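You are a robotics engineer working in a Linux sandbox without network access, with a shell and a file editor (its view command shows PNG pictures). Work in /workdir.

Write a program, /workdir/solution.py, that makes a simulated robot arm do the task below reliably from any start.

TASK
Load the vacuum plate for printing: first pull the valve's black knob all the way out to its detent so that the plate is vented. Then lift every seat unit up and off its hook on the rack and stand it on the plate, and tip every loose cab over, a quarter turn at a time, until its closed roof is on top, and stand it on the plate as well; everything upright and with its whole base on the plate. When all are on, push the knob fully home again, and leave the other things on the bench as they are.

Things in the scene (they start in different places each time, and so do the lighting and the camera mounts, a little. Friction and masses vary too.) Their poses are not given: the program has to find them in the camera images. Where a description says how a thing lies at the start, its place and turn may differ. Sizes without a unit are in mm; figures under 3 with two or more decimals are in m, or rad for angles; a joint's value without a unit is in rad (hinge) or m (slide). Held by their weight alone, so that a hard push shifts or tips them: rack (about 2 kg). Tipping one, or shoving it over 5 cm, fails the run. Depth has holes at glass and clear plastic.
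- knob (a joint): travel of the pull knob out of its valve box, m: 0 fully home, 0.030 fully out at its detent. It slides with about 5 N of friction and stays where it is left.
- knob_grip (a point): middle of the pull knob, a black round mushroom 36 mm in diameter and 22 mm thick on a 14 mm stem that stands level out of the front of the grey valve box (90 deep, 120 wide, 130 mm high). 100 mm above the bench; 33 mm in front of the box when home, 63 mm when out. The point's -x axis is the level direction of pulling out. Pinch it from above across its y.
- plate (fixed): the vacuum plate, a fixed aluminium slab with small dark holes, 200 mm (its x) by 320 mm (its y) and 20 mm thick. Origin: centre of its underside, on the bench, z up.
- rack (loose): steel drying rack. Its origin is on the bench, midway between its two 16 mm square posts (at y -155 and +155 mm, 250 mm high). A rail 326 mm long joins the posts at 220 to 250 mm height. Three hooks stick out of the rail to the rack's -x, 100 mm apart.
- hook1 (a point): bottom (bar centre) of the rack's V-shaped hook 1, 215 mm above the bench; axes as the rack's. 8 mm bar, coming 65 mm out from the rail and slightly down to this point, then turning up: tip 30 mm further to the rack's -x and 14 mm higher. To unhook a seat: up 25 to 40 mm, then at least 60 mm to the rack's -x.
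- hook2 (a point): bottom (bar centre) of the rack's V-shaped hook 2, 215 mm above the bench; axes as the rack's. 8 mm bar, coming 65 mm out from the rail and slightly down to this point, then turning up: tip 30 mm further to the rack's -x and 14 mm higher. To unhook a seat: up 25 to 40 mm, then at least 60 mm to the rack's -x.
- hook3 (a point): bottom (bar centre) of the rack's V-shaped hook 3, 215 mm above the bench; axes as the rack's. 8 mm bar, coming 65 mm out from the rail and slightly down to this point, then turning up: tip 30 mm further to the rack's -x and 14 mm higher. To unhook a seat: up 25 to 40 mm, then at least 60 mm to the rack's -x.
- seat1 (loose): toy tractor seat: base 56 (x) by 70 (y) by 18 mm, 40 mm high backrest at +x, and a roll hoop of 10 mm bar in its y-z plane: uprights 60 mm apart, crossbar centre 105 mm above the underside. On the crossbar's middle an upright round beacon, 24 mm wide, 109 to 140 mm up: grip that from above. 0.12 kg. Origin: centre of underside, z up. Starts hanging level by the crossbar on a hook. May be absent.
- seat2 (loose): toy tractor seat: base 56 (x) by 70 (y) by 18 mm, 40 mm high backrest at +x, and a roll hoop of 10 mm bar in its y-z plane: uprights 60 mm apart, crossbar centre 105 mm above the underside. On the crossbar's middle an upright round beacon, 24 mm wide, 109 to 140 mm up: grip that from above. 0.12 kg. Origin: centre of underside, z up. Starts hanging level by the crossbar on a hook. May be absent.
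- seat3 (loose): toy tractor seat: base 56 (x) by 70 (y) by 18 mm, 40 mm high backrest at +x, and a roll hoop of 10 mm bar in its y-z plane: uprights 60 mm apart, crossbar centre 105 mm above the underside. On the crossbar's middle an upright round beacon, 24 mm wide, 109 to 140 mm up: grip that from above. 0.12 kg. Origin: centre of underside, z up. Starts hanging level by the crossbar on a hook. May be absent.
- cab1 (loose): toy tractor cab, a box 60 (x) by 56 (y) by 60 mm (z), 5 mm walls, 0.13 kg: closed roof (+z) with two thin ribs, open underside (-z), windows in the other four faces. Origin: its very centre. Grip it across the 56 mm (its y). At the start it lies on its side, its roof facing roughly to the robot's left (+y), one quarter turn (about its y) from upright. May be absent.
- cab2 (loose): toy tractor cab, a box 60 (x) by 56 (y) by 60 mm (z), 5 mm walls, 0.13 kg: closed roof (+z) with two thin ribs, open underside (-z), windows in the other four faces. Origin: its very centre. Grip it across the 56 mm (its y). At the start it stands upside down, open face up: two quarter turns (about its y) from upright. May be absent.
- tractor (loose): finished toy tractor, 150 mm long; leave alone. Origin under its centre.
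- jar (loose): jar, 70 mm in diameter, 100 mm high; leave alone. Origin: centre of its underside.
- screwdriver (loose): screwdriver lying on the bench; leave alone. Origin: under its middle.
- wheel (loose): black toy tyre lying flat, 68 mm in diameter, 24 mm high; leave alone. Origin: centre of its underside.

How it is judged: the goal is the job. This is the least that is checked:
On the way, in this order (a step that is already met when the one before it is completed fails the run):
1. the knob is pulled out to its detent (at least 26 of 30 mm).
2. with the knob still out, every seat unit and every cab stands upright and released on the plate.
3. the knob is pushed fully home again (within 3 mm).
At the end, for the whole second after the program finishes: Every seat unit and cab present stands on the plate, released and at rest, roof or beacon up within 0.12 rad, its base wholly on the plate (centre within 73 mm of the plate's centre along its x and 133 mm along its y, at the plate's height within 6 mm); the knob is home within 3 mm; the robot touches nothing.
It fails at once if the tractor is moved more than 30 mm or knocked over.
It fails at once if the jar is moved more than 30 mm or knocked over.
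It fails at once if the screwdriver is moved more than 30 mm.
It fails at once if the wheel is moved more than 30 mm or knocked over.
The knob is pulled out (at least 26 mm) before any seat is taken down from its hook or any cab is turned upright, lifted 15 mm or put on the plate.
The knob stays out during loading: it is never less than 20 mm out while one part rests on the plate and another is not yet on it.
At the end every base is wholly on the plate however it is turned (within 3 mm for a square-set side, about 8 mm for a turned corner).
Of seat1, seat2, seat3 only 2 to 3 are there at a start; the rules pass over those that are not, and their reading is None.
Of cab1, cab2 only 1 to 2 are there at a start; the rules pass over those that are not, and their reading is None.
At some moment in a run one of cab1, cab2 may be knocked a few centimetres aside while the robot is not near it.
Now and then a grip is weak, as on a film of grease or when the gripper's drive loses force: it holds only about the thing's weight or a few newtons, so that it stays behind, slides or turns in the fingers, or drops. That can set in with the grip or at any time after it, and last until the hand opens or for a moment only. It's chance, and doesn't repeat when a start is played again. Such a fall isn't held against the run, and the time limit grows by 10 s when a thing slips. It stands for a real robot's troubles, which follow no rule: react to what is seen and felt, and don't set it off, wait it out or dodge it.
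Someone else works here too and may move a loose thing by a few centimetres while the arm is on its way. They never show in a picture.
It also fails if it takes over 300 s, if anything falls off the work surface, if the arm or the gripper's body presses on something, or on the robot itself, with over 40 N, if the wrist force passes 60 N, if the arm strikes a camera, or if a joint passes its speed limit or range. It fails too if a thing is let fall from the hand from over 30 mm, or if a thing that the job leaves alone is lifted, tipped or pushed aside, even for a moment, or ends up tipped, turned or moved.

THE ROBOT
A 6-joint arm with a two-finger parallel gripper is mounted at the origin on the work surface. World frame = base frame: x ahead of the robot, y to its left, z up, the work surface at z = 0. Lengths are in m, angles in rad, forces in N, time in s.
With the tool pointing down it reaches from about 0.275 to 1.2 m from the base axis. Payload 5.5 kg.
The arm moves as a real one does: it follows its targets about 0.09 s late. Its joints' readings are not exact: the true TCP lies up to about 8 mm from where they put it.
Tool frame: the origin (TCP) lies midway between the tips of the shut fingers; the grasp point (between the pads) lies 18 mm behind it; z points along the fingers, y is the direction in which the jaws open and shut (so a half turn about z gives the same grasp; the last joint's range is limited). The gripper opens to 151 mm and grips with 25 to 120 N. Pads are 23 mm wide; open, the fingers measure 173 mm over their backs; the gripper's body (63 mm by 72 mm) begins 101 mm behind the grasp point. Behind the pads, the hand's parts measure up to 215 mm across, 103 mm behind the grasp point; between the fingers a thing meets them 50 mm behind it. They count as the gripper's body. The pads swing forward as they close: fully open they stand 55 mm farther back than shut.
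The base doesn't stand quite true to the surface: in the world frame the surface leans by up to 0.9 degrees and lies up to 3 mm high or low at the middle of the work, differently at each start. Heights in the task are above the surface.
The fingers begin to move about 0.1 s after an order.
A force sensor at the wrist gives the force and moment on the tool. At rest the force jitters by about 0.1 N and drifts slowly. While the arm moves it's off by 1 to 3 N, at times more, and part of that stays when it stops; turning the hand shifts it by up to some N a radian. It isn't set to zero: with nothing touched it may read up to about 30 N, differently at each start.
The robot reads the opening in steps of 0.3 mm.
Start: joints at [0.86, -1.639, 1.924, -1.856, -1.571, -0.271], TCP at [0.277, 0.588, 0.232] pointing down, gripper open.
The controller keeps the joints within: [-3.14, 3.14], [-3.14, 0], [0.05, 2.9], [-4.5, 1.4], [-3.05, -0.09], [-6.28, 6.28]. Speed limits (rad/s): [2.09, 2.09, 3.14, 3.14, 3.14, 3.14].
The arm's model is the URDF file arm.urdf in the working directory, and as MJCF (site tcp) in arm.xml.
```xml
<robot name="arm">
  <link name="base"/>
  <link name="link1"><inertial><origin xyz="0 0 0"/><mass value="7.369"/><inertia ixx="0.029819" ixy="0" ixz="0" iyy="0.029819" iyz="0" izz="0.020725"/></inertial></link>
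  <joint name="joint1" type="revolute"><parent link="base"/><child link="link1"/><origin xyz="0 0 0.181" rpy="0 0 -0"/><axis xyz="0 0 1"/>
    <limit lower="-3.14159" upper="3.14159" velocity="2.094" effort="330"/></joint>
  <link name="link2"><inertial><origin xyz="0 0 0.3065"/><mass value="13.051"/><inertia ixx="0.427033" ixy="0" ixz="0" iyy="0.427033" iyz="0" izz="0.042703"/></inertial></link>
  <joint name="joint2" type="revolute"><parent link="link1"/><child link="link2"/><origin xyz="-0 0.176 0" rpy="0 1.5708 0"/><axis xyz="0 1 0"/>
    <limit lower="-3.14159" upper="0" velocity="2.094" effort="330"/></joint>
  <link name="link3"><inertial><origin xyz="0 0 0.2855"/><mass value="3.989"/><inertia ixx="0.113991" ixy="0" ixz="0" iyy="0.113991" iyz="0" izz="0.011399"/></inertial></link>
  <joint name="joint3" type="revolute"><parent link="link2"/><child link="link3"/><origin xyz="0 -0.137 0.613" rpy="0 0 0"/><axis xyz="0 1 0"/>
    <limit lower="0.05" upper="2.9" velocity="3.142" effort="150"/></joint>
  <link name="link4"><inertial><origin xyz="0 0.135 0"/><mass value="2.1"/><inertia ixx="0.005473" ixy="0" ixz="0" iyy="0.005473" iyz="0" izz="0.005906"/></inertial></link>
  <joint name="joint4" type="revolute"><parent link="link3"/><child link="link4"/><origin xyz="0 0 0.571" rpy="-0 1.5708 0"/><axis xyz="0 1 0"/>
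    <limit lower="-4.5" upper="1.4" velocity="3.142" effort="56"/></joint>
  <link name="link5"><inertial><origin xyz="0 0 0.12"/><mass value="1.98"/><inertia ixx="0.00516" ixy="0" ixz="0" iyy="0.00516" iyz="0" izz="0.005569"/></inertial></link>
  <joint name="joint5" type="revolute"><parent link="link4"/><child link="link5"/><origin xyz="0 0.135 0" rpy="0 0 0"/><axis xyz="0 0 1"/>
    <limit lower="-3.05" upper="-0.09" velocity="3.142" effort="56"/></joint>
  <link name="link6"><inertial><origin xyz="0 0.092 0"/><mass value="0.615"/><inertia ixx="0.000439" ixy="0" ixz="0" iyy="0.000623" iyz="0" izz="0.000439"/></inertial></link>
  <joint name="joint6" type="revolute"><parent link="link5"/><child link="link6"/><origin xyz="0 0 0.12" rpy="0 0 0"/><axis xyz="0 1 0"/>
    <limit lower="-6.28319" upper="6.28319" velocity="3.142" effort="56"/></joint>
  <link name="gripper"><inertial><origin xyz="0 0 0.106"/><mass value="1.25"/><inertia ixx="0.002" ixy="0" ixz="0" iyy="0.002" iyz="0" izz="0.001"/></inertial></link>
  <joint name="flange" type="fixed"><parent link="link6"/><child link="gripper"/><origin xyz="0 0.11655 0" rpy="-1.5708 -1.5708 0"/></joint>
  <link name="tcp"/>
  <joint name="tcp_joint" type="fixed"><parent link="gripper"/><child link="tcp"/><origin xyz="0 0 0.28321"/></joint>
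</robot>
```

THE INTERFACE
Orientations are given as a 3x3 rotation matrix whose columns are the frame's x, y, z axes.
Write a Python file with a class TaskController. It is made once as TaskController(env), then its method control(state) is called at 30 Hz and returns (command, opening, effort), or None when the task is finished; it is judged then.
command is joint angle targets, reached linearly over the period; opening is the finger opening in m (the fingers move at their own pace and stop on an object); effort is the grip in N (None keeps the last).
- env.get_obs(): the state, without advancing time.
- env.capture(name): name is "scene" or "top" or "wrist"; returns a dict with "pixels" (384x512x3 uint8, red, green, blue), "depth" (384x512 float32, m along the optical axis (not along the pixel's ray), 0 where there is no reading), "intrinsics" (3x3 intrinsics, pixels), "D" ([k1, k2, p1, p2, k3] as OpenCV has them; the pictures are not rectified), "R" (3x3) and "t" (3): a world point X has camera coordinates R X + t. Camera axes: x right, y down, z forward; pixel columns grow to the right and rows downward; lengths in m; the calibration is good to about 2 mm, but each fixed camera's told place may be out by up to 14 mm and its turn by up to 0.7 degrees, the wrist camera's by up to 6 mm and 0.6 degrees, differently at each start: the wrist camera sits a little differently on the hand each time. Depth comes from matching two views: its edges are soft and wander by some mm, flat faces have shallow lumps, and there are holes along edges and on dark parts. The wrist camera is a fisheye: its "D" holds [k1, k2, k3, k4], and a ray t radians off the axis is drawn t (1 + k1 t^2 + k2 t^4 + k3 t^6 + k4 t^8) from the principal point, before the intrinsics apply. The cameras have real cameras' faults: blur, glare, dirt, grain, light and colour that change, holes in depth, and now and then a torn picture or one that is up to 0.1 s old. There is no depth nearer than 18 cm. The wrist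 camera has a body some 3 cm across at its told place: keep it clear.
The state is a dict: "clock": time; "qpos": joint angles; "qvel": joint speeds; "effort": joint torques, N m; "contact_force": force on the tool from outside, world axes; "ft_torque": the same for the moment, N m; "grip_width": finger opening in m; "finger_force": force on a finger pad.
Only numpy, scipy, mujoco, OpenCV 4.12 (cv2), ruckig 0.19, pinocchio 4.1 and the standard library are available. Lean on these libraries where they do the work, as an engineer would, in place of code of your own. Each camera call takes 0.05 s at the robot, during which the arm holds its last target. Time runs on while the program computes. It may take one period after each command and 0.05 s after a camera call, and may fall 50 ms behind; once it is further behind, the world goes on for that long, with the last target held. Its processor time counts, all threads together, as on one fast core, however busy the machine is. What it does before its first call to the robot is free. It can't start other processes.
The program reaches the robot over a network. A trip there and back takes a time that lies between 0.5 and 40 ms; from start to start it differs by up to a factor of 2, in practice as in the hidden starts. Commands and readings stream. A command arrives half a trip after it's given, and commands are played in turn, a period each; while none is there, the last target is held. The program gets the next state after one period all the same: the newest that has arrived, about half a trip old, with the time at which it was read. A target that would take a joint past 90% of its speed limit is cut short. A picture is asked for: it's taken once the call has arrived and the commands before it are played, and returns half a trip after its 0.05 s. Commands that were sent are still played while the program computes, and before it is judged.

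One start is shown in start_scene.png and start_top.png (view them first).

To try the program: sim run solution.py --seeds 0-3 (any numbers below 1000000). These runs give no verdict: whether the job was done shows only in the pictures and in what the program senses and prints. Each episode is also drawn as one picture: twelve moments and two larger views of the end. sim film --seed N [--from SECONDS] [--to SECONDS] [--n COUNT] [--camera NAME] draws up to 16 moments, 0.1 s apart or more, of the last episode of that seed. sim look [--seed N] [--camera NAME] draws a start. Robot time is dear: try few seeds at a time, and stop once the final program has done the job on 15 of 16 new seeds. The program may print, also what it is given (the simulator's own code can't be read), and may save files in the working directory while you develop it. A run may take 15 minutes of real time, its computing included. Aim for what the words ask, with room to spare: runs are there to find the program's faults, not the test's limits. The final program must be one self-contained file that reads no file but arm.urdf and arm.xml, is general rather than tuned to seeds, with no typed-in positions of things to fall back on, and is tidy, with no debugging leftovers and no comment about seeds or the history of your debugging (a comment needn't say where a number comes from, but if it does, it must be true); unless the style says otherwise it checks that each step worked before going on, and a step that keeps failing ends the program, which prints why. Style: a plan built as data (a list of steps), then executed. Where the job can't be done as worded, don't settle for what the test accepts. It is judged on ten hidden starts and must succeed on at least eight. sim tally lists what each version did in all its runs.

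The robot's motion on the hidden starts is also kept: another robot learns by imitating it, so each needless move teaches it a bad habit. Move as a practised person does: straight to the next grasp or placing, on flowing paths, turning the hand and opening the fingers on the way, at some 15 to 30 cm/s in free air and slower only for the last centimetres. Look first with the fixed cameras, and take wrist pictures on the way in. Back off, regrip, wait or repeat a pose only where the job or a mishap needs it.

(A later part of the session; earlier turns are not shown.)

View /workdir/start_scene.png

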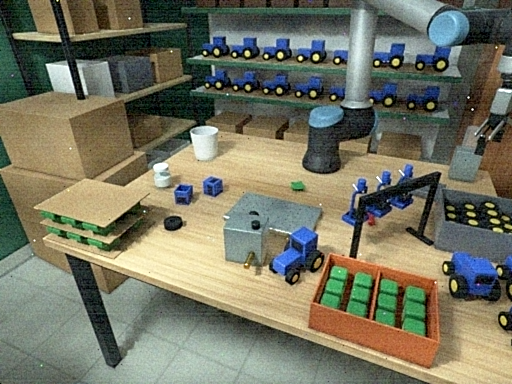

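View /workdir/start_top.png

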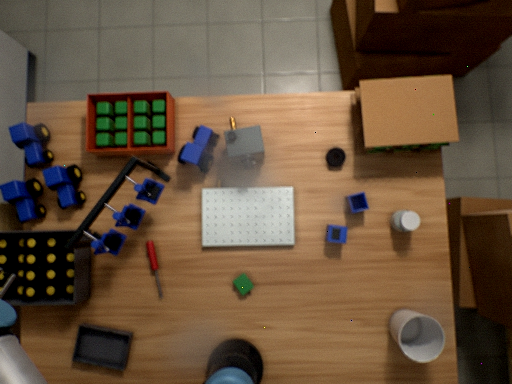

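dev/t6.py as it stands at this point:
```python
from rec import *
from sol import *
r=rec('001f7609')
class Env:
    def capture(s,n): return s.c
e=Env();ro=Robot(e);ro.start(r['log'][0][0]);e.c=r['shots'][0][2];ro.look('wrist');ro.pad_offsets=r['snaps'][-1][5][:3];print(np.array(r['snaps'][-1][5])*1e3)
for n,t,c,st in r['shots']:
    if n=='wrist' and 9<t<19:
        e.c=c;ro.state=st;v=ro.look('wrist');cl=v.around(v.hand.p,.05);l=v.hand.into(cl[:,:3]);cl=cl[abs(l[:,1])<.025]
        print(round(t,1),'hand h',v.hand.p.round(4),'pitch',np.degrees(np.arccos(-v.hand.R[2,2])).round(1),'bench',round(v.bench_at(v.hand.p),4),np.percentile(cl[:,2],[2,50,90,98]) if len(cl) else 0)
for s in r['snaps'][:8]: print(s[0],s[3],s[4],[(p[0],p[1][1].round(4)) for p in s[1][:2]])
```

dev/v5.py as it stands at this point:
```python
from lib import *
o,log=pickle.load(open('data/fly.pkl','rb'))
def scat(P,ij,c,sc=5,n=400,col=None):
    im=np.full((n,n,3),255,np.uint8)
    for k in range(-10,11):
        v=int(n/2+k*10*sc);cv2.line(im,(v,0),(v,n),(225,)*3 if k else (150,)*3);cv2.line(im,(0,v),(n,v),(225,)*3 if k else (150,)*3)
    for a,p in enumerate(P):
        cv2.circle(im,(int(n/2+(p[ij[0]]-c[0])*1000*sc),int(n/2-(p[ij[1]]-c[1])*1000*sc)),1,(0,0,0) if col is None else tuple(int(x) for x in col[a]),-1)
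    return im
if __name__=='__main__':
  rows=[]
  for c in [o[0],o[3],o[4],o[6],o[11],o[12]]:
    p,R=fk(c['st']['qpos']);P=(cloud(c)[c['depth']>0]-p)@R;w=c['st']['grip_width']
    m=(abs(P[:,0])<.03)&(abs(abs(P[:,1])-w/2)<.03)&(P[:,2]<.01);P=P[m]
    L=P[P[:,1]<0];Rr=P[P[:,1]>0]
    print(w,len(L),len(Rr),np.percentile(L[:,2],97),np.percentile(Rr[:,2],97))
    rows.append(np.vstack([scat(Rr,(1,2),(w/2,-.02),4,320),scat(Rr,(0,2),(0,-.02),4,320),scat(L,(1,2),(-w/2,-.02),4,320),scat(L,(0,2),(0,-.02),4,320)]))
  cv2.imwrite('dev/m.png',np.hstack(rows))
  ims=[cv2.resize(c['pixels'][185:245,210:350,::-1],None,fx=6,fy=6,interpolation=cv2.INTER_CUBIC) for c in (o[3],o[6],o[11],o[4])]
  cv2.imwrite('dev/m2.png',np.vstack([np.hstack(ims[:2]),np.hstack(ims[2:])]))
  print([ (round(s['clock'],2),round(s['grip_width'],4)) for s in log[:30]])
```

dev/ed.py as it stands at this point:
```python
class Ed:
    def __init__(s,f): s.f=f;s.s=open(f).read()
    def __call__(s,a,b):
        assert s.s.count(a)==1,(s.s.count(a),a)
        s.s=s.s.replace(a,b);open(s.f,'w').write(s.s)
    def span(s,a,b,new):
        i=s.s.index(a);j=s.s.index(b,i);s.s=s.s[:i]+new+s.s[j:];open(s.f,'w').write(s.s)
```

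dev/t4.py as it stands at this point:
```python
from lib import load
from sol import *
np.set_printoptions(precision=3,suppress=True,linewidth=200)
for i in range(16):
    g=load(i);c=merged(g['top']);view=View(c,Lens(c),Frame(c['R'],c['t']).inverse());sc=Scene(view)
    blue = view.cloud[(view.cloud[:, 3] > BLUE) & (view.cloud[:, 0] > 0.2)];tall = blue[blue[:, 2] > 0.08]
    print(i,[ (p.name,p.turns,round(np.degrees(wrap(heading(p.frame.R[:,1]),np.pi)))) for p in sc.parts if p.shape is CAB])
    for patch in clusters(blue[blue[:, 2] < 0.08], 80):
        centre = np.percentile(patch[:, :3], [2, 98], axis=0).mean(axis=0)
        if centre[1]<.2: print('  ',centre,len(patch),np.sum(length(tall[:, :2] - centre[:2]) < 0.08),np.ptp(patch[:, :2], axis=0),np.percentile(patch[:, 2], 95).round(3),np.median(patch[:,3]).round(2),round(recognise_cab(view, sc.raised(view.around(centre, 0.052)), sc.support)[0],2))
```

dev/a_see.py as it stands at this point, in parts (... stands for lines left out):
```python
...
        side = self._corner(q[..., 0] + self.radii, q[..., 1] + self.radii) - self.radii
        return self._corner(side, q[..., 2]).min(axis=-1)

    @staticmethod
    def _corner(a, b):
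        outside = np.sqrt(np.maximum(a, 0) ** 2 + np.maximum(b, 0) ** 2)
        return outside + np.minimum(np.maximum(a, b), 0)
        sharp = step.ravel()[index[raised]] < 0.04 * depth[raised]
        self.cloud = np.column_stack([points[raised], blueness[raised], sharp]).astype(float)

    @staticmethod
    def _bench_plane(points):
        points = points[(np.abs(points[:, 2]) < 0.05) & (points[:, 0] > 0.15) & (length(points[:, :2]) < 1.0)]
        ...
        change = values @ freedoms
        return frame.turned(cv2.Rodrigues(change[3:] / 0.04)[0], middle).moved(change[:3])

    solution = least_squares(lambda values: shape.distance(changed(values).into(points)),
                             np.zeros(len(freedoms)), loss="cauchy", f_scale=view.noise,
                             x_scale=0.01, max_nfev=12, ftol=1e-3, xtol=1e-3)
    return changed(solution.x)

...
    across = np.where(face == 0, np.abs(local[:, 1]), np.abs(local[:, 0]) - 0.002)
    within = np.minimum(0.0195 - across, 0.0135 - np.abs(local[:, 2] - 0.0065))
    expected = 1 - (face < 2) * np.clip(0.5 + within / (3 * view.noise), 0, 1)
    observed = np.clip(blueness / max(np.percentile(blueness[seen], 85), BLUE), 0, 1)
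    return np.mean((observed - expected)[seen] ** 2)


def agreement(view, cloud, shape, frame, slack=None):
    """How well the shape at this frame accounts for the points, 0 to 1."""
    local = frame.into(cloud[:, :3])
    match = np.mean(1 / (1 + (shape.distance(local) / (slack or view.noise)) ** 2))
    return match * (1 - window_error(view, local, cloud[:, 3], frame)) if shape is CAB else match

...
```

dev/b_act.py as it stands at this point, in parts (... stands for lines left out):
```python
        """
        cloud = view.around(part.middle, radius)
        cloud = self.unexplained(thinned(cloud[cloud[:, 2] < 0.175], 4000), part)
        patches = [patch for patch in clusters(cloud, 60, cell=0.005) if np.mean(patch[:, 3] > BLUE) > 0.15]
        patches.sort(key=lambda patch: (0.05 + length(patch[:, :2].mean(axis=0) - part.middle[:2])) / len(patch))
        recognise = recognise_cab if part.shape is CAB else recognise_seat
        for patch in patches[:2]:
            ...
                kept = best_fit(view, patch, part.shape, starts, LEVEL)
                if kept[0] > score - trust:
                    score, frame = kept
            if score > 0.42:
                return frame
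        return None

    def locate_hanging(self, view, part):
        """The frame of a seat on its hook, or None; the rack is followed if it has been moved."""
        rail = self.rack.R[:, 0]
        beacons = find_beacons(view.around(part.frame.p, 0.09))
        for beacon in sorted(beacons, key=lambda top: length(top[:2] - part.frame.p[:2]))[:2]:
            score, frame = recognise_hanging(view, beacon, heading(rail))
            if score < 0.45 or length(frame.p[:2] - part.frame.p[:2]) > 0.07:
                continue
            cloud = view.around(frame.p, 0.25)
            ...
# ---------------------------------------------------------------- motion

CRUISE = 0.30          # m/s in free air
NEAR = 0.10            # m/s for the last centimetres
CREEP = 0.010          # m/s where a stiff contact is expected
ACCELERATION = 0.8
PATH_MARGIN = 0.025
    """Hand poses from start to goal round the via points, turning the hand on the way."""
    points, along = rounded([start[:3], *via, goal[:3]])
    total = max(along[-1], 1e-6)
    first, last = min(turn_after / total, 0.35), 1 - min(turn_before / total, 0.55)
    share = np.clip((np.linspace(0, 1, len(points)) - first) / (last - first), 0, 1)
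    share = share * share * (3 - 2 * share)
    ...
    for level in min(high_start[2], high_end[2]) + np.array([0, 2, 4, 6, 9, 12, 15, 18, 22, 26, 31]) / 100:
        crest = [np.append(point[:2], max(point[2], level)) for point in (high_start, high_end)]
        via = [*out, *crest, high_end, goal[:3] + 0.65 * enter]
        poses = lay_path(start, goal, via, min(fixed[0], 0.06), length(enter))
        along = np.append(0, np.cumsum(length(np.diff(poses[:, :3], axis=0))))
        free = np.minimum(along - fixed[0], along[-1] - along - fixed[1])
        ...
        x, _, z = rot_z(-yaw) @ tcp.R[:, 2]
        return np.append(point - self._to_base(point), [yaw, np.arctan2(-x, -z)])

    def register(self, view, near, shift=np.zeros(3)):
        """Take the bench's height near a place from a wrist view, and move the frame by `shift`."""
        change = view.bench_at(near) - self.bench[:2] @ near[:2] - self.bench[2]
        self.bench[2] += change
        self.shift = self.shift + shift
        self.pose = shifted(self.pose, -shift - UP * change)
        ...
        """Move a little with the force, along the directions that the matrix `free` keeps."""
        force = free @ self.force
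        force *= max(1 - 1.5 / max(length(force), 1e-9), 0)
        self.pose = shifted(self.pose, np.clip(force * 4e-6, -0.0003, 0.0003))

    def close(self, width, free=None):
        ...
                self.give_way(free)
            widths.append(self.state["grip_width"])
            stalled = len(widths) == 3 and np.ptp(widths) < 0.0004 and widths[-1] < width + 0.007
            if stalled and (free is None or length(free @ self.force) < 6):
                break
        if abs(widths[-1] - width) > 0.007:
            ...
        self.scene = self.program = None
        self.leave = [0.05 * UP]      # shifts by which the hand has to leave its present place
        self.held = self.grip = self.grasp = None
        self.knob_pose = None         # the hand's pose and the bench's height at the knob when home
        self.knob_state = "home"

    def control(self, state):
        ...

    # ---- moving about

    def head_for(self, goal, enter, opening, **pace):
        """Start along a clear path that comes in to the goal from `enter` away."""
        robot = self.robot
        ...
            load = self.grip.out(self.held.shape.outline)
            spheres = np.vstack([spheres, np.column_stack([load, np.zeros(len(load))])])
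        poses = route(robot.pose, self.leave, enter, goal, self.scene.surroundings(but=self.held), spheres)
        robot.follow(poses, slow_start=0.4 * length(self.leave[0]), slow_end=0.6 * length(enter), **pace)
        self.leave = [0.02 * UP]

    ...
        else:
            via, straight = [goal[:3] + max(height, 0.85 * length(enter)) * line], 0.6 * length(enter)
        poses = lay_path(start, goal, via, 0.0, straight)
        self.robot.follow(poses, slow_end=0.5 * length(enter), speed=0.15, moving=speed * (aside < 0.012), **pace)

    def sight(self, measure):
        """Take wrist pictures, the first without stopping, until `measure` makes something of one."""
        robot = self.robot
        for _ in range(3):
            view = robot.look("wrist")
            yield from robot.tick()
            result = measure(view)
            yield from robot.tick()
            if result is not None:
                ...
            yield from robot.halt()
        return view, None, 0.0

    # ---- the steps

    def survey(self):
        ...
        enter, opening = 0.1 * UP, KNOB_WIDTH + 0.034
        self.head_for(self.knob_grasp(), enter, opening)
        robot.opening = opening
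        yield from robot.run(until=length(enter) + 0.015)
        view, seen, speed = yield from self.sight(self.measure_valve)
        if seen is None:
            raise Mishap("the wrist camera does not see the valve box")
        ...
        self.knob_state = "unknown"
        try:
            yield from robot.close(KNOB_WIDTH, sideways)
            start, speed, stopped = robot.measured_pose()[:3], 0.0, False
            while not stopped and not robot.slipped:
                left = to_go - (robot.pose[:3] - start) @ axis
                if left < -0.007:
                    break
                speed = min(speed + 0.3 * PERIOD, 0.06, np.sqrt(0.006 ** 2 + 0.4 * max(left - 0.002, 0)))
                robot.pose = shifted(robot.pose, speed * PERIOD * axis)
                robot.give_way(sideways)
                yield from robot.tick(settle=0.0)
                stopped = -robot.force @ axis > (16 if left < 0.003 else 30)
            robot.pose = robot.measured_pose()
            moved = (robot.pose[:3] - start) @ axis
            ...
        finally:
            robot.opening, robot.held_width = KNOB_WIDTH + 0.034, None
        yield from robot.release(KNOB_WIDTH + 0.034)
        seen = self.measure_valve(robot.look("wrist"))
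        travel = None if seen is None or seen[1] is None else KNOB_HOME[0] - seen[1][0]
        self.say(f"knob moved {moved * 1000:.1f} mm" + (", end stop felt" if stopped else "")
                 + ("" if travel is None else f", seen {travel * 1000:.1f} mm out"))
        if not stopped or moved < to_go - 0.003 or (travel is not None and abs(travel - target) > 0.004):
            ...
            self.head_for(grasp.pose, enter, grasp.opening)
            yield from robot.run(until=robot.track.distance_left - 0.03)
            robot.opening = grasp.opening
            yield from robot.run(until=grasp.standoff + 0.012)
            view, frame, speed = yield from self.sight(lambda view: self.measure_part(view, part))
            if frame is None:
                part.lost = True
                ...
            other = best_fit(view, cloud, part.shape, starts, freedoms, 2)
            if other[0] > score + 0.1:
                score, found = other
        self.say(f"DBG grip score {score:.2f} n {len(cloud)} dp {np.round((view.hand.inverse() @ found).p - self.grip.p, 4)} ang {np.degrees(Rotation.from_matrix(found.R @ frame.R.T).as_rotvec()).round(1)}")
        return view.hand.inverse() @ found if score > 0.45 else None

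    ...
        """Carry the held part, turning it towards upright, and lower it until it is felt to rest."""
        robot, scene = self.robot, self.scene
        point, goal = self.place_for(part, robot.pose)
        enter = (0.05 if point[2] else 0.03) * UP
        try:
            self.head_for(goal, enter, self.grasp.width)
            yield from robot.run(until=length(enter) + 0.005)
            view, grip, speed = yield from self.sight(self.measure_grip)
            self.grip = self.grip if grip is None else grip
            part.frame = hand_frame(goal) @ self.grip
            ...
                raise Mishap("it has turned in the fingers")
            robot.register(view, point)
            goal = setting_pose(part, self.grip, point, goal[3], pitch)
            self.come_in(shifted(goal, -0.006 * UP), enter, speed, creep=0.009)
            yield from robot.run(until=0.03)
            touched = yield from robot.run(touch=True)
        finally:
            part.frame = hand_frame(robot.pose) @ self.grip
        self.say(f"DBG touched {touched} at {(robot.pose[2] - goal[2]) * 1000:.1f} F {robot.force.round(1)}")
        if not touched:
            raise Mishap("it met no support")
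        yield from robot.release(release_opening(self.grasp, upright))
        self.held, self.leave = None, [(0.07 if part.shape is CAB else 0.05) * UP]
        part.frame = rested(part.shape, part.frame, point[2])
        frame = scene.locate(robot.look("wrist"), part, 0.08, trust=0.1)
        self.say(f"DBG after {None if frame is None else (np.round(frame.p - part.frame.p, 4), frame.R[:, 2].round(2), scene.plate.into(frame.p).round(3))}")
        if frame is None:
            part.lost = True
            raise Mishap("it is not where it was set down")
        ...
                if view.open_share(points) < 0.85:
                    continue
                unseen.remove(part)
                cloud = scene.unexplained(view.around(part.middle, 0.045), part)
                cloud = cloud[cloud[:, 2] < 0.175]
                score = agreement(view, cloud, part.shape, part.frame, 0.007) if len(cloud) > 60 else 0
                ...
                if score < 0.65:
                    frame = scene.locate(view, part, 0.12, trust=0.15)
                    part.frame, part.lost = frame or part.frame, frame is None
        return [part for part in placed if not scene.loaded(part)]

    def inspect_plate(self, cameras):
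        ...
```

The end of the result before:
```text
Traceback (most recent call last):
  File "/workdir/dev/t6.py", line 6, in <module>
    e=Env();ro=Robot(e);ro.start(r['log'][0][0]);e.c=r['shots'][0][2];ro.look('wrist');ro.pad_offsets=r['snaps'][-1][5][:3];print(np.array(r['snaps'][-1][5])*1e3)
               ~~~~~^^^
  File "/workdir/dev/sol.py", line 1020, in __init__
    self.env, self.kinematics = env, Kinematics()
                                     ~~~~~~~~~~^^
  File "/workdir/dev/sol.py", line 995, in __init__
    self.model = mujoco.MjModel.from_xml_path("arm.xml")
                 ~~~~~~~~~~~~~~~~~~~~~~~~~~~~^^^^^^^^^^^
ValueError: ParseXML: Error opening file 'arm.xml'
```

```bash
cd /workdir; python3 dev/t6.py
```

```text
[[-4.4708  1.5513  0.0512]
 [-4.3563  1.6514 -0.4079]
 [-4.2635  1.6682 -0.1921]
 [-4.5574  1.5178  1.2277]
 [-4.3158  1.6626  0.7412]
 [-5.5339  1.199   1.2698]
 [-4.1872  1.5054 -0.1133]
 [-4.377   1.7025  0.7869]
 [-4.3934  1.6346 -1.8162]
 [-7.856   1.185  -0.0704]
 [-4.4712  1.5948  1.1341]]
9.5 hand h [ 0.5824 -0.2385  0.1086] pitch 43.4 bench -0.0085 [0.008  0.0379 0.0572 0.06  ]
12.4 hand h [ 0.6287 -0.2942  0.0607] pitch 28.5 bench -0.0057 [0.0268 0.0443 0.0911 0.0934]
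13.2 hand h [ 0.6271 -0.2933  0.0351] pitch 43.5 bench -0.0047 [0.0051 0.0323 0.06   0.0603]
17.6 hand h [0.4109 0.0417 0.1034] pitch 44.7 bench -0.0002 [0.019  0.0912 0.1326 0.1343]
18.6 hand h [0.4035 0.0499 0.0498] pitch 44.0 bench -0.0002 [0.0193 0.0535 0.0794 0.0799]
0.0 [0. 0. 0.] [ 0.0038  0.0167 -0.0027] [('cab 1', array([ 0.4635, -0.3018,  0.03  ])), ('cab 2', array([ 0.6475, -0.2974,  0.03  ]))]
3.9 [0. 0. 0.] [ 0.0038  0.0167 -0.0027] [('cab 1', array([ 0.4635, -0.3018,  0.03  ])), ('cab 2', array([ 0.6475, -0.2974,  0.03  ]))]
7.7333 [-0.0122 -0.0019  0.    ] [ 0.0038  0.0167 -0.0066] [('cab 1', array([ 0.4635, -0.3018,  0.03  ])), ('cab 2', array([ 0.6475, -0.2974,  0.03  ]))]
9.4583 [-0.0122 -0.0019  0.    ] [ 0.0038  0.0167 -0.0066] [('cab 1', array([ 0.4635, -0.3018,  0.03  ])), ('cab 2', array([ 0.6475, -0.2974,  0.03  ]))]
12.425 [-0.0122 -0.0019  0.    ] [ 0.0038  0.0167 -0.0073] [('cab 1', array([ 0.4635, -0.3018,  0.03  ])), ('cab 2', array([ 0.6419, -0.2923,  0.03  ]))]
13.15 [-0.0122 -0.0019  0.    ] [ 0.0038  0.0167 -0.0033] [('cab 1', array([ 0.4635, -0.3018,  0.03  ])), ('cab 2', array([ 0.642 , -0.2924,  0.03  ]))]
17.55 [-0.0122 -0.0019  0.    ] [ 0.0038  0.0167 -0.0033] [('cab 1', array([ 0.4635, -0.3018,  0.03  ])), ('cab 2', array([ 0.642 , -0.2924,  0.03  ]))]
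18.6167 [-0.0122 -0.0019  0.    ] [ 0.0038  0.0167 -0.0026] [('cab 1', array([ 0.4635, -0.3018,  0.03  ])), ('cab 2', array([0.4198, 0.0518, 0.05  ]))]
```

```bash
cd /workdir; cat >> dev/t6.py <<'E'
from v5 import scat
ims=[]
for n,t,c,st in r['shots']:
    if n=='wrist' and 12<t<19:
        e.c=c;ro.state=st;v=ro.look('wrist');cl=v.around(v.hand.p,.07);l=v.hand.into(cl[:,:3]);l=l[abs(l[:,1])<.02]
        ims.append(scat(l,(0,2),(0,0),4,460))
cv2.imwrite('dev/m.png',np.hstack(ims))
for st,pose,op,cpu,f,q in r['log']:
    if 12.6<st['clock']<13: p,R=fk(st['qpos']);print(round(st['clock'],2),np.degrees(np.arccos(-R[2,2])).round(1),np.degrees(np.arcsin(R[2,1])).round(1),(p-.018*R[:,2])[2].round(4),st['contact_force'].round(1),st['ft_torque'].round(2))
E
python3 dev/t6.py | tail -12
```

View /workdir/dev/m.png

```text
12.62 37.3 0.0 0.0521 [ 0.9 -4.1 -6.9] [-0.55 -2.17 -0.06]
12.65 38.5 0.0 0.0501 [ 0.1 -3.3 -7.7] [-0.61 -2.3  -0.03]
12.68 39.6 0.0 0.0476 [-0.9 -2.8 -8. ] [-0.61 -2.34 -0.03]
12.72 40.6 0.0 0.045 [-0.2 -3.  -8.3] [-0.59 -2.35 -0.03]
12.75 41.6 0.0 0.0424 [ 0.1 -2.2 -7.9] [-0.55 -2.3  -0.05]
12.78 42.4 0.0 0.0395 [ 0.8 -1.5 -8.7] [-0.57 -2.49 -0.07]
12.82 43.0 -0.0 0.0364 [ 0.3 -1.5 -9.4] [-0.61 -2.68 -0.09]
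12.85 43.3 -0.0 0.033 [-0.3 -1.1 -9.8] [-0.64 -2.71 -0.06]
12.88 43.5 -0.0 0.0303 [ 5.8 -3.7  4.4] [ 0.65  0.12 -0.1 ]
12.92 43.5 -0.0 0.029 [ 2.9 -3.2 29.3] [ 3.15  6.   -0.41]
12.95 43.6 -0.0 0.0293 [-1.4 -1.8  7.2] [ 1.45  1.8  -0.32]
12.98 43.5 -0.0 0.0296 [-1.2 -2.9 -9.4] [-0.58 -2.43 -0.04]
```

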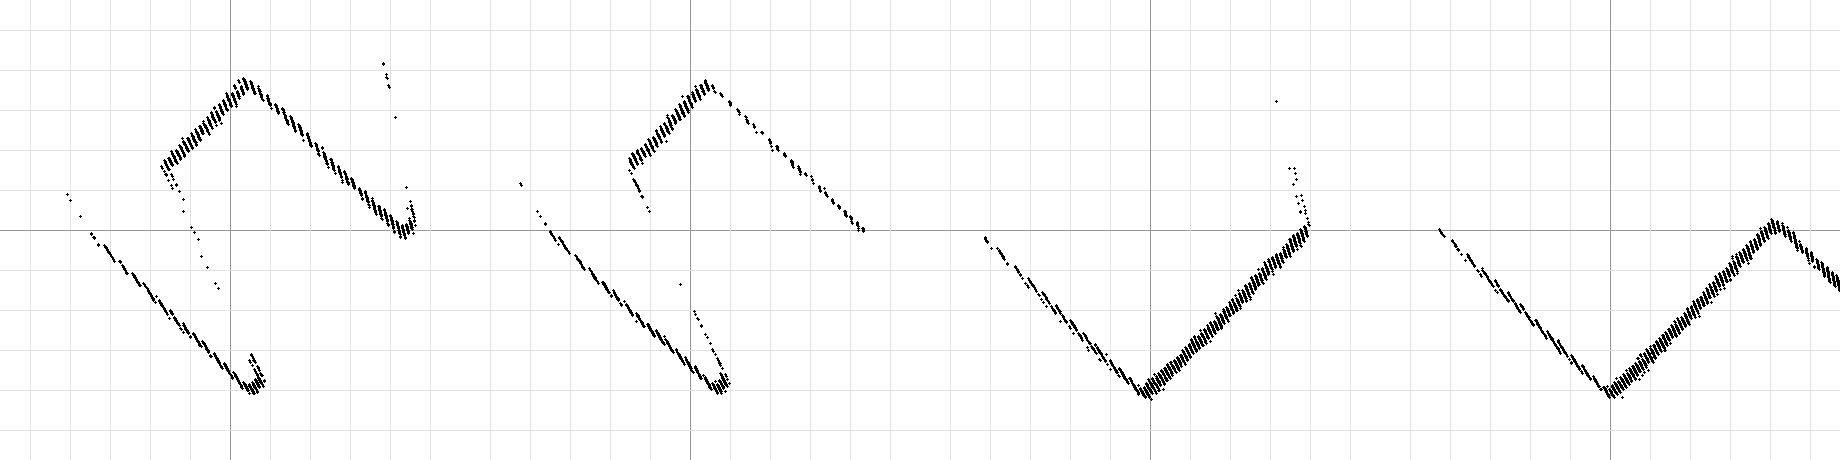

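```bash
cd /workdir/dev; python3 - <<'E'
from ed import Ed
R=Ed('a_see.py')
R('''    @staticmethod
    def _corner''','''    def misfit(self, points, eye):
        """Distance of points from the surface; on flat walls only the side towards the eye counts."""
        if self.radii.any():
            return self.distance(points)
        q, sight = points[:, None] - self.centres, eye - self.centres
        beyond = np.maximum(np.abs(q) - self.halves, 0) ** 2
        squared = (q * np.sign(sight) - self.halves) ** 2 + beyond.sum(axis=2, keepdims=True) - beyond
        return np.sqrt(squared[:, np.abs(sight) > self.halves].min(axis=1))

    @staticmethod
    def _corner''')
R('''    solution = least_squares(lambda values: shape.distance(changed(values).into(points)),
                             np.zeros(len(freedoms)), loss="cauchy", f_scale=view.noise,
''','''    def misfit(values):
        trial = changed(values)
        return shape.misfit(trial.into(points), trial.into(view.camera.p))

    solution = least_squares(misfit, np.zeros(len(freedoms)), loss="cauchy", f_scale=view.noise,
''')
R("(shape.distance(local) / (slack or view.noise))","(shape.misfit(local, frame.into(view.camera.p)) / (slack or view.noise))")
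R('''    observed = np.clip(blueness / max(np.percentile(blueness[seen], 85), BLUE), 0, 1)
''','''    paint = np.percentile(blueness[seen], 85)
    observed = np.clip(1 - (paint - blueness) / max(paint, BLUE), 0, 1)
''')
R=Ed('b_act.py')
R('''        patches = [patch for patch in clusters(cloud, 60, cell=0.005) if np.mean(patch[:, 3] > BLUE) > 0.15]
''','''        patches = [patch for patch in clusters(cloud, 60, cell=0.005) if np.ptp(patch[:, 2]) > 0.015
                   and (view.lens.fisheye or np.mean(patch[:, 3] > BLUE) > 0.15)]
''')
R('''    def locate_hanging(''','''    def confirm(self, view, part):
        """The part's frame, adjusted, if the view shows it resting about as it is thought to."""
        cloud = self.unexplained(thinned(view.around(part.middle, 0.052), 2000), part)
        cloud = cloud[cloud[:, 2] < 0.175]
        if len(cloud) < 60:
            return None
        score, frame = best_fit(view, cloud, part.shape, [part.frame], LEVEL)
        DBG(f"confirm {part.name} {score:.2f} n {len(cloud)} d {(frame.p - part.frame.p).round(4)}")
        return frame if score > 0.55 and length(frame.p - part.frame.p) < 0.01 else None

    def locate_hanging(''')
R("NEAR = 0.10 ","NEAR = 0.12 ")
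R("CREEP = 0.010 ","CREEP = 0.012 ")
R('''min(turn_after / total, 0.35), 1 - min(turn_before / total, 0.55)''','''min(turn_after / total, 0.25), 1 - min(turn_before / total, 0.6)''')
R("min(fixed[0], 0.06), length(enter))","min(fixed[0], 0.06), 1.1 * length(enter))")
R("slow_start=0.4 * length(self.leave[0]), slow_end=0.6 * length(enter), **pace)","slow_start=0.4 * length(self.leave[0]), slow_end=length(enter))")
R("def head_for(self, goal, enter, opening, **pace):","def head_for(self, goal, enter, opening):")
R("self.robot.follow(poses, slow_end=0.5 * length(enter), speed=0.15, moving","self.robot.follow(poses, speed=NEAR, moving")
R("force * 4e-6, -0.0003, 0.0003","force * 1.0e-5, -0.0003, 0.0003")
R("length(free @ self.force) < 6","length(free @ self.force) < 12")
R("np.sqrt(0.006 ** 2 + 0.4 * max(left - 0.002, 0))","np.sqrt(0.009 ** 2 + 0.4 * max(left - 0.001, 0))")
R("(16 if left < 0.003 else 30)","(13 if left < 0.003 else 30)")
R('''        seen = self.measure_valve(robot.look("wrist"))
        travel = None if seen is None or seen[1] is None else KNOB_HOME[0] - seen[1][0]
''','''        knob = find_knob(robot.look("wrist"), scene.valve)
        travel = None if knob is None else KNOB_HOME[0] - knob[0]
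''')
R("            start, speed, stopped =","            DBG(f'knob closed, F {robot.force.round(1)}')\n            start, speed, stopped =")
R("until=length(enter) + 0.015","until=length(enter)")
R("until=grasp.standoff + 0.012","until=grasp.standoff")
R("until=length(enter) + 0.005","until=length(enter)")
R("enter = (0.05 if point[2] else 0.03) * UP","enter = (0.05 if point[2] else 0.028) * UP")
R("creep=0.009","creep=0.0085")
R('''        frame = scene.locate(robot.look("wrist"), part, 0.08, trust=0.1)
        self.say(f"DBG after {None if frame is None else (np.round(frame.p - part.frame.p, 4), frame.R[:, 2].round(2), scene.plate.into(frame.p).round(3))}")
''','''        view = robot.look("wrist")
        frame = scene.confirm(view, part) or scene.locate(view, part, 0.1)
''')
R('''        part.frame = rested(part.shape, part.frame, point[2])
''','''        part.frame = rested(part.shape, part.frame, point[2])
''')
R.span('''                cloud = scene.unexplained(view.around(part.middle, 0.045), part)''','''        return [part for part in placed''','''                frame = scene.confirm(view, part) or scene.locate(view, part, 0.12, trust=0.15)
                part.frame, part.lost = frame or part.frame, frame is None
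''')
R.span("    def sight(","    # ---- the steps",'''    def sight(self, measure, near):
        """Take wrist pictures, without stopping, until `measure` makes something of one.

        An old picture shows the bench too low while the hand descends, so a picture
        in which the bench is lower than expected is weighed against a second.
        """
        robot = self.robot
        for _ in range(3):
            view = robot.look("wrist")
            yield from robot.tick()
            DBG(f"bench change {1000 * robot.bench_change(view, near):.1f}")
            if robot.bench_change(view, near) < -0.004:
                view = max(view, robot.look("wrist"), key=lambda candidate: candidate.bench_at(near))
                DBG(f"bench change {1000 * robot.bench_change(view, near):.1f}")
                yield from robot.tick()
            result = measure(view)
            yield from robot.tick()
            if result is not None:
                return view, result, 0.0 if robot.track is None else robot.track.speed
            yield from robot.halt()
        return view, None, 0.0

''')
R("self.sight(self.measure_valve)","self.sight(self.measure_valve, scene.knob)")
R("self.measure_part(view, part))","self.measure_part(view, part), part.middle)")
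R("self.sight(self.measure_grip)","self.sight(self.measure_grip, point)")
R('''    def register(self, view, near, shift=np.zeros(3)):''','''    def bench_change(self, view, near):
        return view.bench_at(near) - self.bench[:2] @ near[:2] - self.bench[2]

    def register(self, view, near, shift=np.zeros(3)):''')
R("change = view.bench_at(near) - self.bench[:2] @ near[:2] - self.bench[2]\n        self.bench","change = self.bench_change(view, near)\n        self.bench")
R('self.say(f"DBG grip','DBG(f"grip');R('self.say(f"DBG touched','DBG(f"touched')
R("            if score > 0.42:","            DBG(f'locate {part.name} {score:.2f} n {len(patch)} d {(frame.p - part.frame.p).round(3)} up {frame.R[:, 2].round(1)}')\n            if score > 0.42:")
R("            if score < 0.45 or length","            DBG(f'hanging {part.name} {score:.2f} d {(frame.p - part.frame.p).round(3)}')\n            if score < 0.45 or length")
R('''        self.knob_pose = None         # the hand's pose and the bench's height at the knob when home
''','')
E
cat >> a_see.py <<'E'
E
cat > mk.sh <<'E'
cd /workdir; cat dev/a_see.py dev/b_act.py | grep -v '^ *DBG(' > dev/sol.py; (cat dev/a_see.py dev/b_act.py; echo 'def DBG(t): print("          .",t)'; cat dev/hook.py) > dev/try.py
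E
cd ..; sh dev/mk.sh; python3 dev/t4.py | grep '^[0-9]'; sim run dev/try.py --seeds 3-6
```

```text
0 [('cab 1', 1, -22)]
1 [('cab 1', 1, 38), ('cab 2', 2, 49)]
2 [('cab 1', 1, -13), ('cab 2', 2, 11)]
3 [('cab 1', 2, -60), ('cab 2', 1, 18)]
4 [('cab 1', 1, 7)]
5 [('cab 1', 1, 40), ('cab 2', 2, 33)]
6 [('cab 1', 2, 47)]
7 [('cab 1', 1, 11)]
8 [('cab 1', 2, -58)]
9 [('cab 1', 2, 1)]
10 [('cab 1', 2, -13)]
11 [('cab 1', 2, 26), ('cab 2', 1, 11)]
12 [('cab 1', 1, 41), ('cab 2', 2, -82)]
13 [('cab 1', 1, 13), ('cab 2', 2, 57)]
14 [('cab 1', 2, 87)]
15 [('cab 1', 1, -19)]
seed 3: ran (51.53 s, 0.57 s of it while the program computed)
  peaks (forces smoothed over 0.04 s; joint_speed as a share of its limit): {'wrist_N': 22.16, 'joint_speed': 0.66}; upsets: ['cab1 was moved 25 mm at 8.0 s', 'cab2 knocked at 38.7 s']
  printed:
       0.0 s  survey
       0.0 s  found cab 1 (1 turns), cab 2 (2 turns), seat 1 (0 turns), seat 2 (0 turns)
       0.0 s  pull knob
              . bench change -8.5
              . bench change -8.3
              . knob closed, F [-3.1  1.   5.2]
       6.9 s  knob moved 29.6 mm, end stop felt, seen 29.5 mm out
       6.9 s  pick: cab 2
              . bench change 2.8
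              . locate cab 2 0.82 n 1593 d [0.    0.002 0.   ] up [-0.  0. -1.]
      10.5 s  put down: cab 2
              . bench change -3.1
              . grip score 0.85 n 1998 dp [ 0.0002 -0.     -0.0005] ang [ 0.6  0.2 -0. ]
              . touched True at 0.6 F [-1.7  0.7  8.5]
              . confirm cab 2 0.86 n 1898 d [-0.0004 -0.0001  0.    ]
      13.1 s  pick: cab 2
      15.1 s  put down: cab 2
              . bench change 3.3
              . grip score 0.90 n 1996 dp [ 0.0023  0.     -0.0023] ang [ 0.6  0.  -0. ]
              . touched True at 0.9 F [-2.4  0.   9.9]
              . confirm cab 2 0.90 n 1451 d [0.0014 0.0002 0.    ]
      18.3 s  pick: cab 1
              . bench change -3.9
              . locate cab 1 0.89 n 1844 d [-0.013  0.022  0.   ] up [0.2 1.  0. ]
      21.9 s  put down: cab 1
              . bench change 3.6
              . grip score 0.88 n 1995 dp [ 0.0002  0.     -0.0005] ang [-0.2 -0.   0. ]
              . touched True at 0.7 F [-4.  -1.7 16.7]
              . confirm cab 1 0.88 n 1928 d [ 0.0008 -0.0002  0.    ]
      25.0 s  pick: seat 1
              . bench change -1.5
              . hanging seat 1 0.72 d [-0.    -0.008  0.002]
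              . confirm cab 1 0.58 n 378 d [-0.0016 -0.0002  0.    ]
              . confirm cab 2 0.58 n 400 d [-0.004   0.0051  0.    ]
      28.8 s  put down: seat 1
              . bench change -0.9
              . grip score 0.84 n 1576 dp [0.0003 0.0002 0.    ] ang [-0.3 -0.  -0.1]
              . touched True at 0.9 F [0.1 0.  3. ]
              . confirm seat 1 0.86 n 1345 d [ 0.0008 -0.0002  0.    ]
      31.5 s  pick: seat 2
              . bench change 1.3
              . hanging seat 2 0.71 d [-0.001  0.     0.002]
              . confirm cab 1 0.56 n 387 d [0.0004 0.001  0.    ]
              . confirm cab 2 0.61 n 407 d [-0.0018  0.001   0.    ]
              . confirm seat 1 0.64 n 339 d [0.001  0.0029 0.    ]
      34.8 s  put down: seat 2
              . bench change -0.7
              . grip score 0.85 n 1571 dp [ 0.0002 -0.0001 -0.0001] ang [-0.4 -0.   0.1]
              . touched True at 0.8 F [ 0.5 -0.6  3.6]
              . confirm seat 2 0.85 n 1341 d [ 0.0009 -0.0001  0.    ]
      37.4 s  check plate
              . confirm cab 1 0.55 n 398 d [-0.0016 -0.002   0.    ]
              . locate cab 1 0.53 n 411 d [-0.001 -0.003  0.   ] up [ 0. -0.  1.]
              . confirm cab 2 0.59 n 360 d [-0.0006 -0.0012  0.    ]
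              . confirm seat 1 0.63 n 361 d [-0.0053 -0.0072  0.    ]
              . confirm seat 2 0.61 n 334 d [-0.0025 -0.0023  0.    ]
      37.4 s  push knob
              . bench change -1.7
              . confirm cab 2 0.30 n 195 d [0.0086 0.0083 0.    ]
              . locate cab 2 0.49 n 303 d [-0.021  0.051  0.   ] up [0. 0. 1.]
              . confirm seat 2 0.71 n 325 d [-0.0021  0.0047  0.    ]
      40.5 s  push knob did not work: cab 2 is no longer in its place on the plate
      40.5 s  pick: cab 2
              . bench change 3.5
              . locate cab 2 0.86 n 793 d [ 0.003  0.001 -0.   ] up [0. 0. 1.]
              . confirm cab 1 0.61 n 364 d [-0.001   0.0021  0.    ]
      44.1 s  put down: cab 2
              . bench change -0.3
              . grip score 0.91 n 1949 dp [ 0.0007  0.     -0.0004] ang [ 0.  -0.1  0. ]
              . touched True at 0.9 F [-0.6  0.2  3.8]
              . confirm cab 2 0.92 n 1784 d [ 0.0002 -0.0005  0.    ]
      46.5 s  check plate
              . confirm cab 1 0.57 n 393 d [-0.0005  0.0007  0.    ]
              . confirm seat 1 0.67 n 359 d [0.0051 0.0069 0.    ]
              . confirm cab 2 0.19 n 497 d [-0.006   0.0032  0.    ]
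              . locate cab 2 0.13 n 652 d [-0.002  0.002  0.   ] up [ 0. -0.  1.]
      46.5 s  check plate did not work: cab 2 is no longer in its place on the plate
      46.5 s  find: cab 2
              . locate cab 2 0.92 n 493 d [ 0. -0. -0.] up [0. 0. 1.]
      47.3 s  cab 2 is at [ 0.403 -0.029  0.05 ], 0 turns from upright
      47.3 s  check plate
              . confirm seat 1 0.62 n 341 d [0.0012 0.0003 0.    ]
              . confirm cab 1 0.65 n 288 d [-0.0026 -0.0084  0.    ]
              . confirm cab 2 0.15 n 519 d [-0.0056  0.0026  0.    ]
              . locate cab 2 0.13 n 638 d [0.002 0.001 0.   ] up [0. 0. 1.]
      47.3 s  check plate did not work: cab 2 is no longer in its place on the plate
      47.3 s  find: cab 2
              . locate cab 2 0.91 n 501 d [0. 0. 0.] up [0. 0. 1.]
      48.1 s  cab 2 is at [ 0.403 -0.029  0.05 ], 0 turns from upright
      48.1 s  check plate
              . confirm cab 1 0.56 n 392 d [0.0026 0.008  0.    ]
              . confirm cab 2 0.17 n 540 d [-0.0079  0.003   0.    ]
              . locate cab 2 0.11 n 739 d [-0.002  0.001  0.   ] up [0. 0. 1.]
              . confirm seat 1 0.65 n 378 d [-0.0055 -0.0079  0.    ]
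              . confirm seat 2 0.68 n 315 d [-0.0013  0.0001  0.    ]
      48.1 s  check plate did not work: cab 2 is no longer in its place on the plate
      48.1 s  find: cab 2
              . locate cab 2 0.91 n 497 d [0. 0. 0.] up [0. 0. 1.]
      49.0 s  cab 2 is at [ 0.403 -0.028  0.05 ], 0 turns from upright
      49.0 s  check plate
              . confirm cab 1 0.57 n 399 d [0.002  0.0021 0.    ]
              . confirm cab 2 0.17 n 506 d [-0.0056  0.0013  0.    ]
              . locate cab 2 0.15 n 621 d [-0.006  0.003  0.   ] up [0. 0. 1.]
              . confirm seat 1 0.62 n 398 d [-0.0007  0.0006  0.    ]
      49.0 s  check plate did not work: cab 2 is no longer in its place on the plate
      49.0 s  find: cab 2
              . locate cab 2 0.91 n 495 d [-0.     0.001  0.   ] up [0. 0. 1.]
      49.9 s  cab 2 is at [ 0.403 -0.028  0.05 ], 0 turns from upright
      49.9 s  check plate
              . confirm cab 1 0.58 n 373 d [-0.0002 -0.002   0.    ]
              . confirm cab 2 0.17 n 491 d [-0.0055  0.0037  0.    ]
              . locate cab 2 0.14 n 601 d [-0.006  0.005  0.   ] up [0. 0. 1.]
              . confirm seat 1 0.65 n 380 d [-0.0002  0.0004  0.    ]
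              . confirm seat 2 0.69 n 324 d [0.0008 0.0006 0.    ]
      49.9 s  check plate did not work: cab 2 is no longer in its place on the plate
      49.9 s  giving up after 5 failures of 'check plate': cab 2 is no longer in its place on the plate
    REC 0175dff0 [-0.0006  0.0008 -0.0008] 8
seed 4: ran (39.79 s, 0.14 s of it while the program computed)
  peaks (forces smoothed over 0.04 s; joint_speed as a share of its limit): {'wrist_N': 20.06, 'joint_speed': 0.63}
  printed:
       0.0 s  survey
       0.0 s  found cab 1 (0 turns), seat 1 (0 turns), seat 2 (0 turns), seat 3 (0 turns)
       0.0 s  pull knob
              . bench change -0.3
              . knob closed, F [-2.3  2.5  4.7]
       6.6 s  knob moved 29.0 mm, end stop felt, seen 30.2 mm out
       6.6 s  pick: cab 1
              . bench change 1.2
              . locate cab 1 0.84 n 1513 d [-0.002  0.002  0.   ] up [-0.1  1.   0. ]
       8.2 s  pick: cab 1 did not work: it does not lie as was thought
       8.5 s  pick: cab 1
              . bench change 1.0
              . locate cab 1 0.86 n 1623 d [-0.002 -0.002  0.   ] up [-0.2  1.   0. ]
      11.6 s  put down: cab 1
              . bench change 2.9
              . grip score 0.89 n 2000 dp [0.0004 0.     0.    ] ang [ 0.7 -0.  -0. ]
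              . touched True at 1.2 F [-1.1 -1.9 10.2]
              . confirm cab 1 0.91 n 1389 d [ 0.0007 -0.0006  0.    ]
      14.7 s  pick: seat 1
              . bench change -3.0
              . hanging seat 1 0.73 d [-0.002 -0.005  0.001]
              . confirm cab 1 0.59 n 401 d [-0.0016  0.0015  0.    ]
      18.2 s  put down: seat 1
              . bench change 0.4
              . grip score 0.85 n 1510 dp [0.0009 0.0002 0.0001] ang [-1.2  0.1  0.3]
              . touched True at 0.5 F [1.1 1.1 6.4]
              . confirm seat 1 0.84 n 1388 d [ 0.0017  0.     -0.    ]
      20.7 s  pick: seat 2
              . bench change -1.3
              . hanging seat 2 0.73 d [-0.    -0.003  0.002]
              . confirm cab 1 0.61 n 393 d [-0.0012  0.0009  0.    ]
              . confirm seat 1 0.68 n 361 d [0.0026 0.0054 0.    ]
      23.8 s  put down: seat 2
              . bench change 0.6
              . grip score 0.85 n 1553 dp [0.001  0.0006 0.0001] ang [-0.9  0.1  0.3]
              . touched True at 0.7 F [ 0.6 -0.3  4.6]
              . confirm seat 2 0.84 n 1399 d [ 0.0019 -0.0003  0.    ]
      26.5 s  pick: seat 3
              . bench change -2.0
              . hanging seat 3 0.74 d [-0.    -0.002  0.001]
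              . confirm cab 1 0.60 n 421 d [0.0003 0.0001 0.    ]
              . confirm seat 1 0.65 n 384 d [ 0.0001 -0.0013  0.    ]
      29.7 s  put down: seat 3
              . bench change 0.6
              . grip score 0.85 n 1515 dp [ 0.0012 -0.0001  0.0001] ang [-1.2  0.1 -0. ]
              . touched True at 0.9 F [0.3 0.8 4.7]
              . confirm seat 3 0.85 n 1381 d [0.002  0.0002 0.    ]
      32.4 s  check plate
              . confirm cab 1 0.62 n 390 d [ 0.0004 -0.0005  0.    ]
              . confirm seat 1 0.67 n 352 d [-0.0011  0.0003  0.    ]
      32.4 s  push knob
              . bench change -0.3
              . confirm cab 1 0.67 n 312 d [-0.0045 -0.0067  0.    ]
              . confirm seat 1 0.74 n 304 d [-0.0086 -0.0053  0.    ]
              . locate seat 1 0.73 n 305 d [-0.009 -0.005  0.   ] up [-0. -0.  1.]
              . knob closed, F [-3.7 -2.4  4. ]
      37.4 s  knob moved 30.2 mm, end stop felt, seen -0.2 mm out
      37.4 s  withdraw
      38.4 s  done
    REC 03aee171 [0.0001 0.0006 0.0034] 7
seed 5: ran (38.27 s, 0.07 s of it while the program computed)
  peaks (forces smoothed over 0.04 s; joint_speed as a share of its limit): {'wrist_N': 22.05, 'joint_speed': 0.78}; upsets: ['cab2 knocked at 25.2 s']
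  printed:
       0.0 s  survey
       0.0 s  found cab 1 (2 turns), seat 1 (0 turns), seat 2 (0 turns)
       0.0 s  pull knob
              . bench change -6.0
              . bench change -5.6
              . knob closed, F [-0.4  9.9  5.9]
       6.4 s  knob moved 28.7 mm, end stop felt, seen 29.9 mm out
       6.4 s  pick: cab 1
              . bench change -2.5
              . locate cab 1 0.83 n 1632 d [0.002 0.004 0.   ] up [ 0.  0. -1.]
       9.8 s  put down: cab 1
              . bench change 4.2
              . grip score 0.62 n 1866 dp [ 0.0011 -0.     -0.0004] ang [0.4 0.  0. ]
              . touched True at 0.3 F [-0.  -2.2  7.1]
              . confirm cab 1 0.54 n 1895 d [-0.0004 -0.0007  0.    ]
              . locate cab 1 0.55 n 2959 d [-0.    -0.001 -0.   ] up [0. 1. 0.]
      12.4 s  pick: cab 1
      14.4 s  put down: cab 1
              . bench change 1.5
              . grip score 0.82 n 2000 dp [ 0.024  -0.     -0.0041] ang [-0. -0.  0.]
              . touched True at 0.5 F [-0.3 -1.   4.1]
              . confirm cab 1 0.82 n 740 d [-0.0002 -0.0006  0.    ]
      17.8 s  pick: seat 1
              . bench change -0.9
              . hanging seat 1 0.73 d [-0.008 -0.     0.001]
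              . confirm cab 1 0.55 n 176 d [-0.0026  0.0194  0.    ]
              . locate cab 1 0.56 n 421 d [-0.002  0.052  0.   ] up [-0. -0.  1.]
      22.0 s  put down: seat 1
              . bench change -0.4
              . grip score 0.84 n 1512 dp [ 0.0002 -0.0004  0.0002] ang [0.  0.  0.8]
              . touched True at 0.4 F [ 0.5 -0.3  3.9]
              . confirm seat 1 0.84 n 1364 d [ 0.0015 -0.0009 -0.    ]
      24.6 s  pick: seat 2
              . bench change 1.3
              . hanging seat 2 0.74 d [-0.    -0.002  0.001]
              . confirm cab 1 0.50 n 97 d [ 0.0153 -0.0049  0.    ]
              . locate cab 1 0.55 n 421 d [ 0.063 -0.013  0.   ] up [ 0. -0.  1.]
      27.7 s  put down: seat 2
              . bench change -0.6
              . grip score 0.85 n 1533 dp [-0.0006  0.0001  0.0002] ang [-0.  -0.   0.5]
              . touched True at 0.2 F [ 0.5 -0.7  4. ]
              . confirm seat 2 0.84 n 1377 d [ 0.0012 -0.0013 -0.    ]
      31.3 s  check plate
              . confirm cab 1 0.59 n 386 d [-0.0003 -0.0027  0.    ]
      31.3 s  push knob
              . bench change -1.0
              . knob closed, F [-0.6  9.1  5.3]
      35.9 s  knob moved 30.2 mm, end stop felt, seen -0.9 mm out
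      35.9 s  withdraw
      37.0 s  done
    REC 00a9ff3d [0.0037 0.0019 0.0021] 6
seed 6: ran (35.23 s, 0.25 s of it while the program computed)
  peaks (forces smoothed over 0.04 s; joint_speed as a share of its limit): {'wrist_N': 16.92, 'joint_speed': 0.8}
  printed:
       0.0 s  survey
       0.0 s  found cab 1 (1 turns), cab 2 (2 turns), seat 1 (0 turns), seat 2 (0 turns)
       0.0 s  pull knob
              . bench change 0.3
              . knob closed, F [-4.8  3.5  7.7]
       6.2 s  knob moved 30.2 mm, end stop felt, seen 29.4 mm out
       6.2 s  pick: cab 2
              . bench change 0.2
              . locate cab 2 0.70 n 1587 d [-0.001  0.004  0.   ] up [-0.  0. -1.]
      11.4 s  put down: cab 2
              . bench change -1.9
              . grip score 0.77 n 1993 dp [ 0.0006 -0.     -0.0029] ang [-0.4 -0.5 -0. ]
              . touched True at 0.3 F [-0.5  0.5  5.8]
              . confirm cab 2 0.75 n 1752 d [-0.0001  0.0003  0.    ]
      14.1 s  pick: cab 2
      16.1 s  put down: cab 2
              . bench change 4.9
              . grip score 0.88 n 1999 dp [ 0.0012  0.     -0.004 ] ang [ 0.4  0.  -0. ]
              . touched True at 0.7 F [-1.4  0.8 10.1]
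              . confirm cab 2 0.89 n 1285 d [0.0011 0.0009 0.    ]
      19.9 s  pick: cab 1
              . bench change -1.1
              . locate cab 1 0.82 n 1619 d [0.004 0.008 0.   ] up [-0.6  0.8  0. ]
              . confirm cab 2 0.61 n 387 d [-0.0041  0.0019  0.    ]
      23.6 s  put down: cab 1
              . bench change -0.0
              . grip score 0.91 n 1990 dp [-0.0001  0.      0.0002] ang [ 0.2  0.1 -0. ]
              . touched True at 0.1 F [-0.7  1.1  7.7]
              . confirm cab 1 0.89 n 1984 d [0.002  0.0007 0.    ]
      25.1 s  put down: cab 1 did not work: it is not turned as planned
      25.1 s  pick: cab 1
              . confirm cab 2 0.63 n 394 d [0.0004 0.0008 0.    ]
      25.7 s  put down: cab 1
              . bench change 0.0
              . grip score 0.91 n 1986 dp [-0.      0.      0.0002] ang [ 0.5  0.3 -0. ]
              . touched True at 0.1 F [-1.4  2.6 11.4]
              . confirm cab 1 0.90 n 1975 d [0.0017 0.0005 0.    ]
      27.3 s  put down: cab 1 did not work: it is not turned as planned
      27.3 s  pick: cab 1
              . confirm cab 2 0.59 n 423 d [-0.001  -0.0011  0.    ]
      27.9 s  put down: cab 1
              . bench change 0.0
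              . grip score 0.91 n 1989 dp [ 0.0001 -0.      0.0002] ang [ 0.4  0.3 -0. ]
              . touched True at 0.1 F [-1.2  2.7 12. ]
              . confirm cab 1 0.90 n 1986 d [ 0.     -0.0007  0.    ]
      29.5 s  put down: cab 1 did not work: it is not turned as planned
      29.5 s  pick: cab 1
              . confirm cab 2 0.68 n 383 d [-0.0006  0.0007  0.    ]
      30.1 s  put down: cab 1
              . bench change 0.1
              . grip score 0.90 n 1989 dp [0.0002 0.     0.0002] ang [ 0.3  0.2 -0. ]
              . touched True at 0.1 F [-0.3  0.6  6.2]
              . confirm cab 1 0.91 n 1988 d [ 0.0005 -0.0003  0.    ]
      31.6 s  put down: cab 1 did not work: it is not turned as planned
      31.6 s  pick: cab 1
              . confirm cab 2 0.63 n 390 d [0.0003 0.     0.    ]
      32.2 s  put down: cab 1
              . bench change 0.0
              . grip score 0.90 n 1960 dp [ 0.     -0.      0.0002] ang [ 0.3  0.2 -0. ]
              . touched True at 0.1 F [0.2 0.6 6.5]
              . confirm cab 1 0.90 n 1980 d [0.0016 0.0005 0.    ]
      33.8 s  put down: cab 1 did not work: it is not turned as planned
      33.8 s  giving up after 5 failures of 'put down: cab 1': it is not turned as planned
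    REC 018f5ed0 [-0.0006  0.0022 -0.0029] 3
seed 3 drawn, picture: /workdir/pics/film_26_3.png
seed 4 drawn, picture: /workdir/pics/film_26_4.png
seed 5 drawn, picture: /workdir/pics/film_26_5.png
seed 6 drawn, picture: /workdir/pics/film_26_6.png
4 run
```

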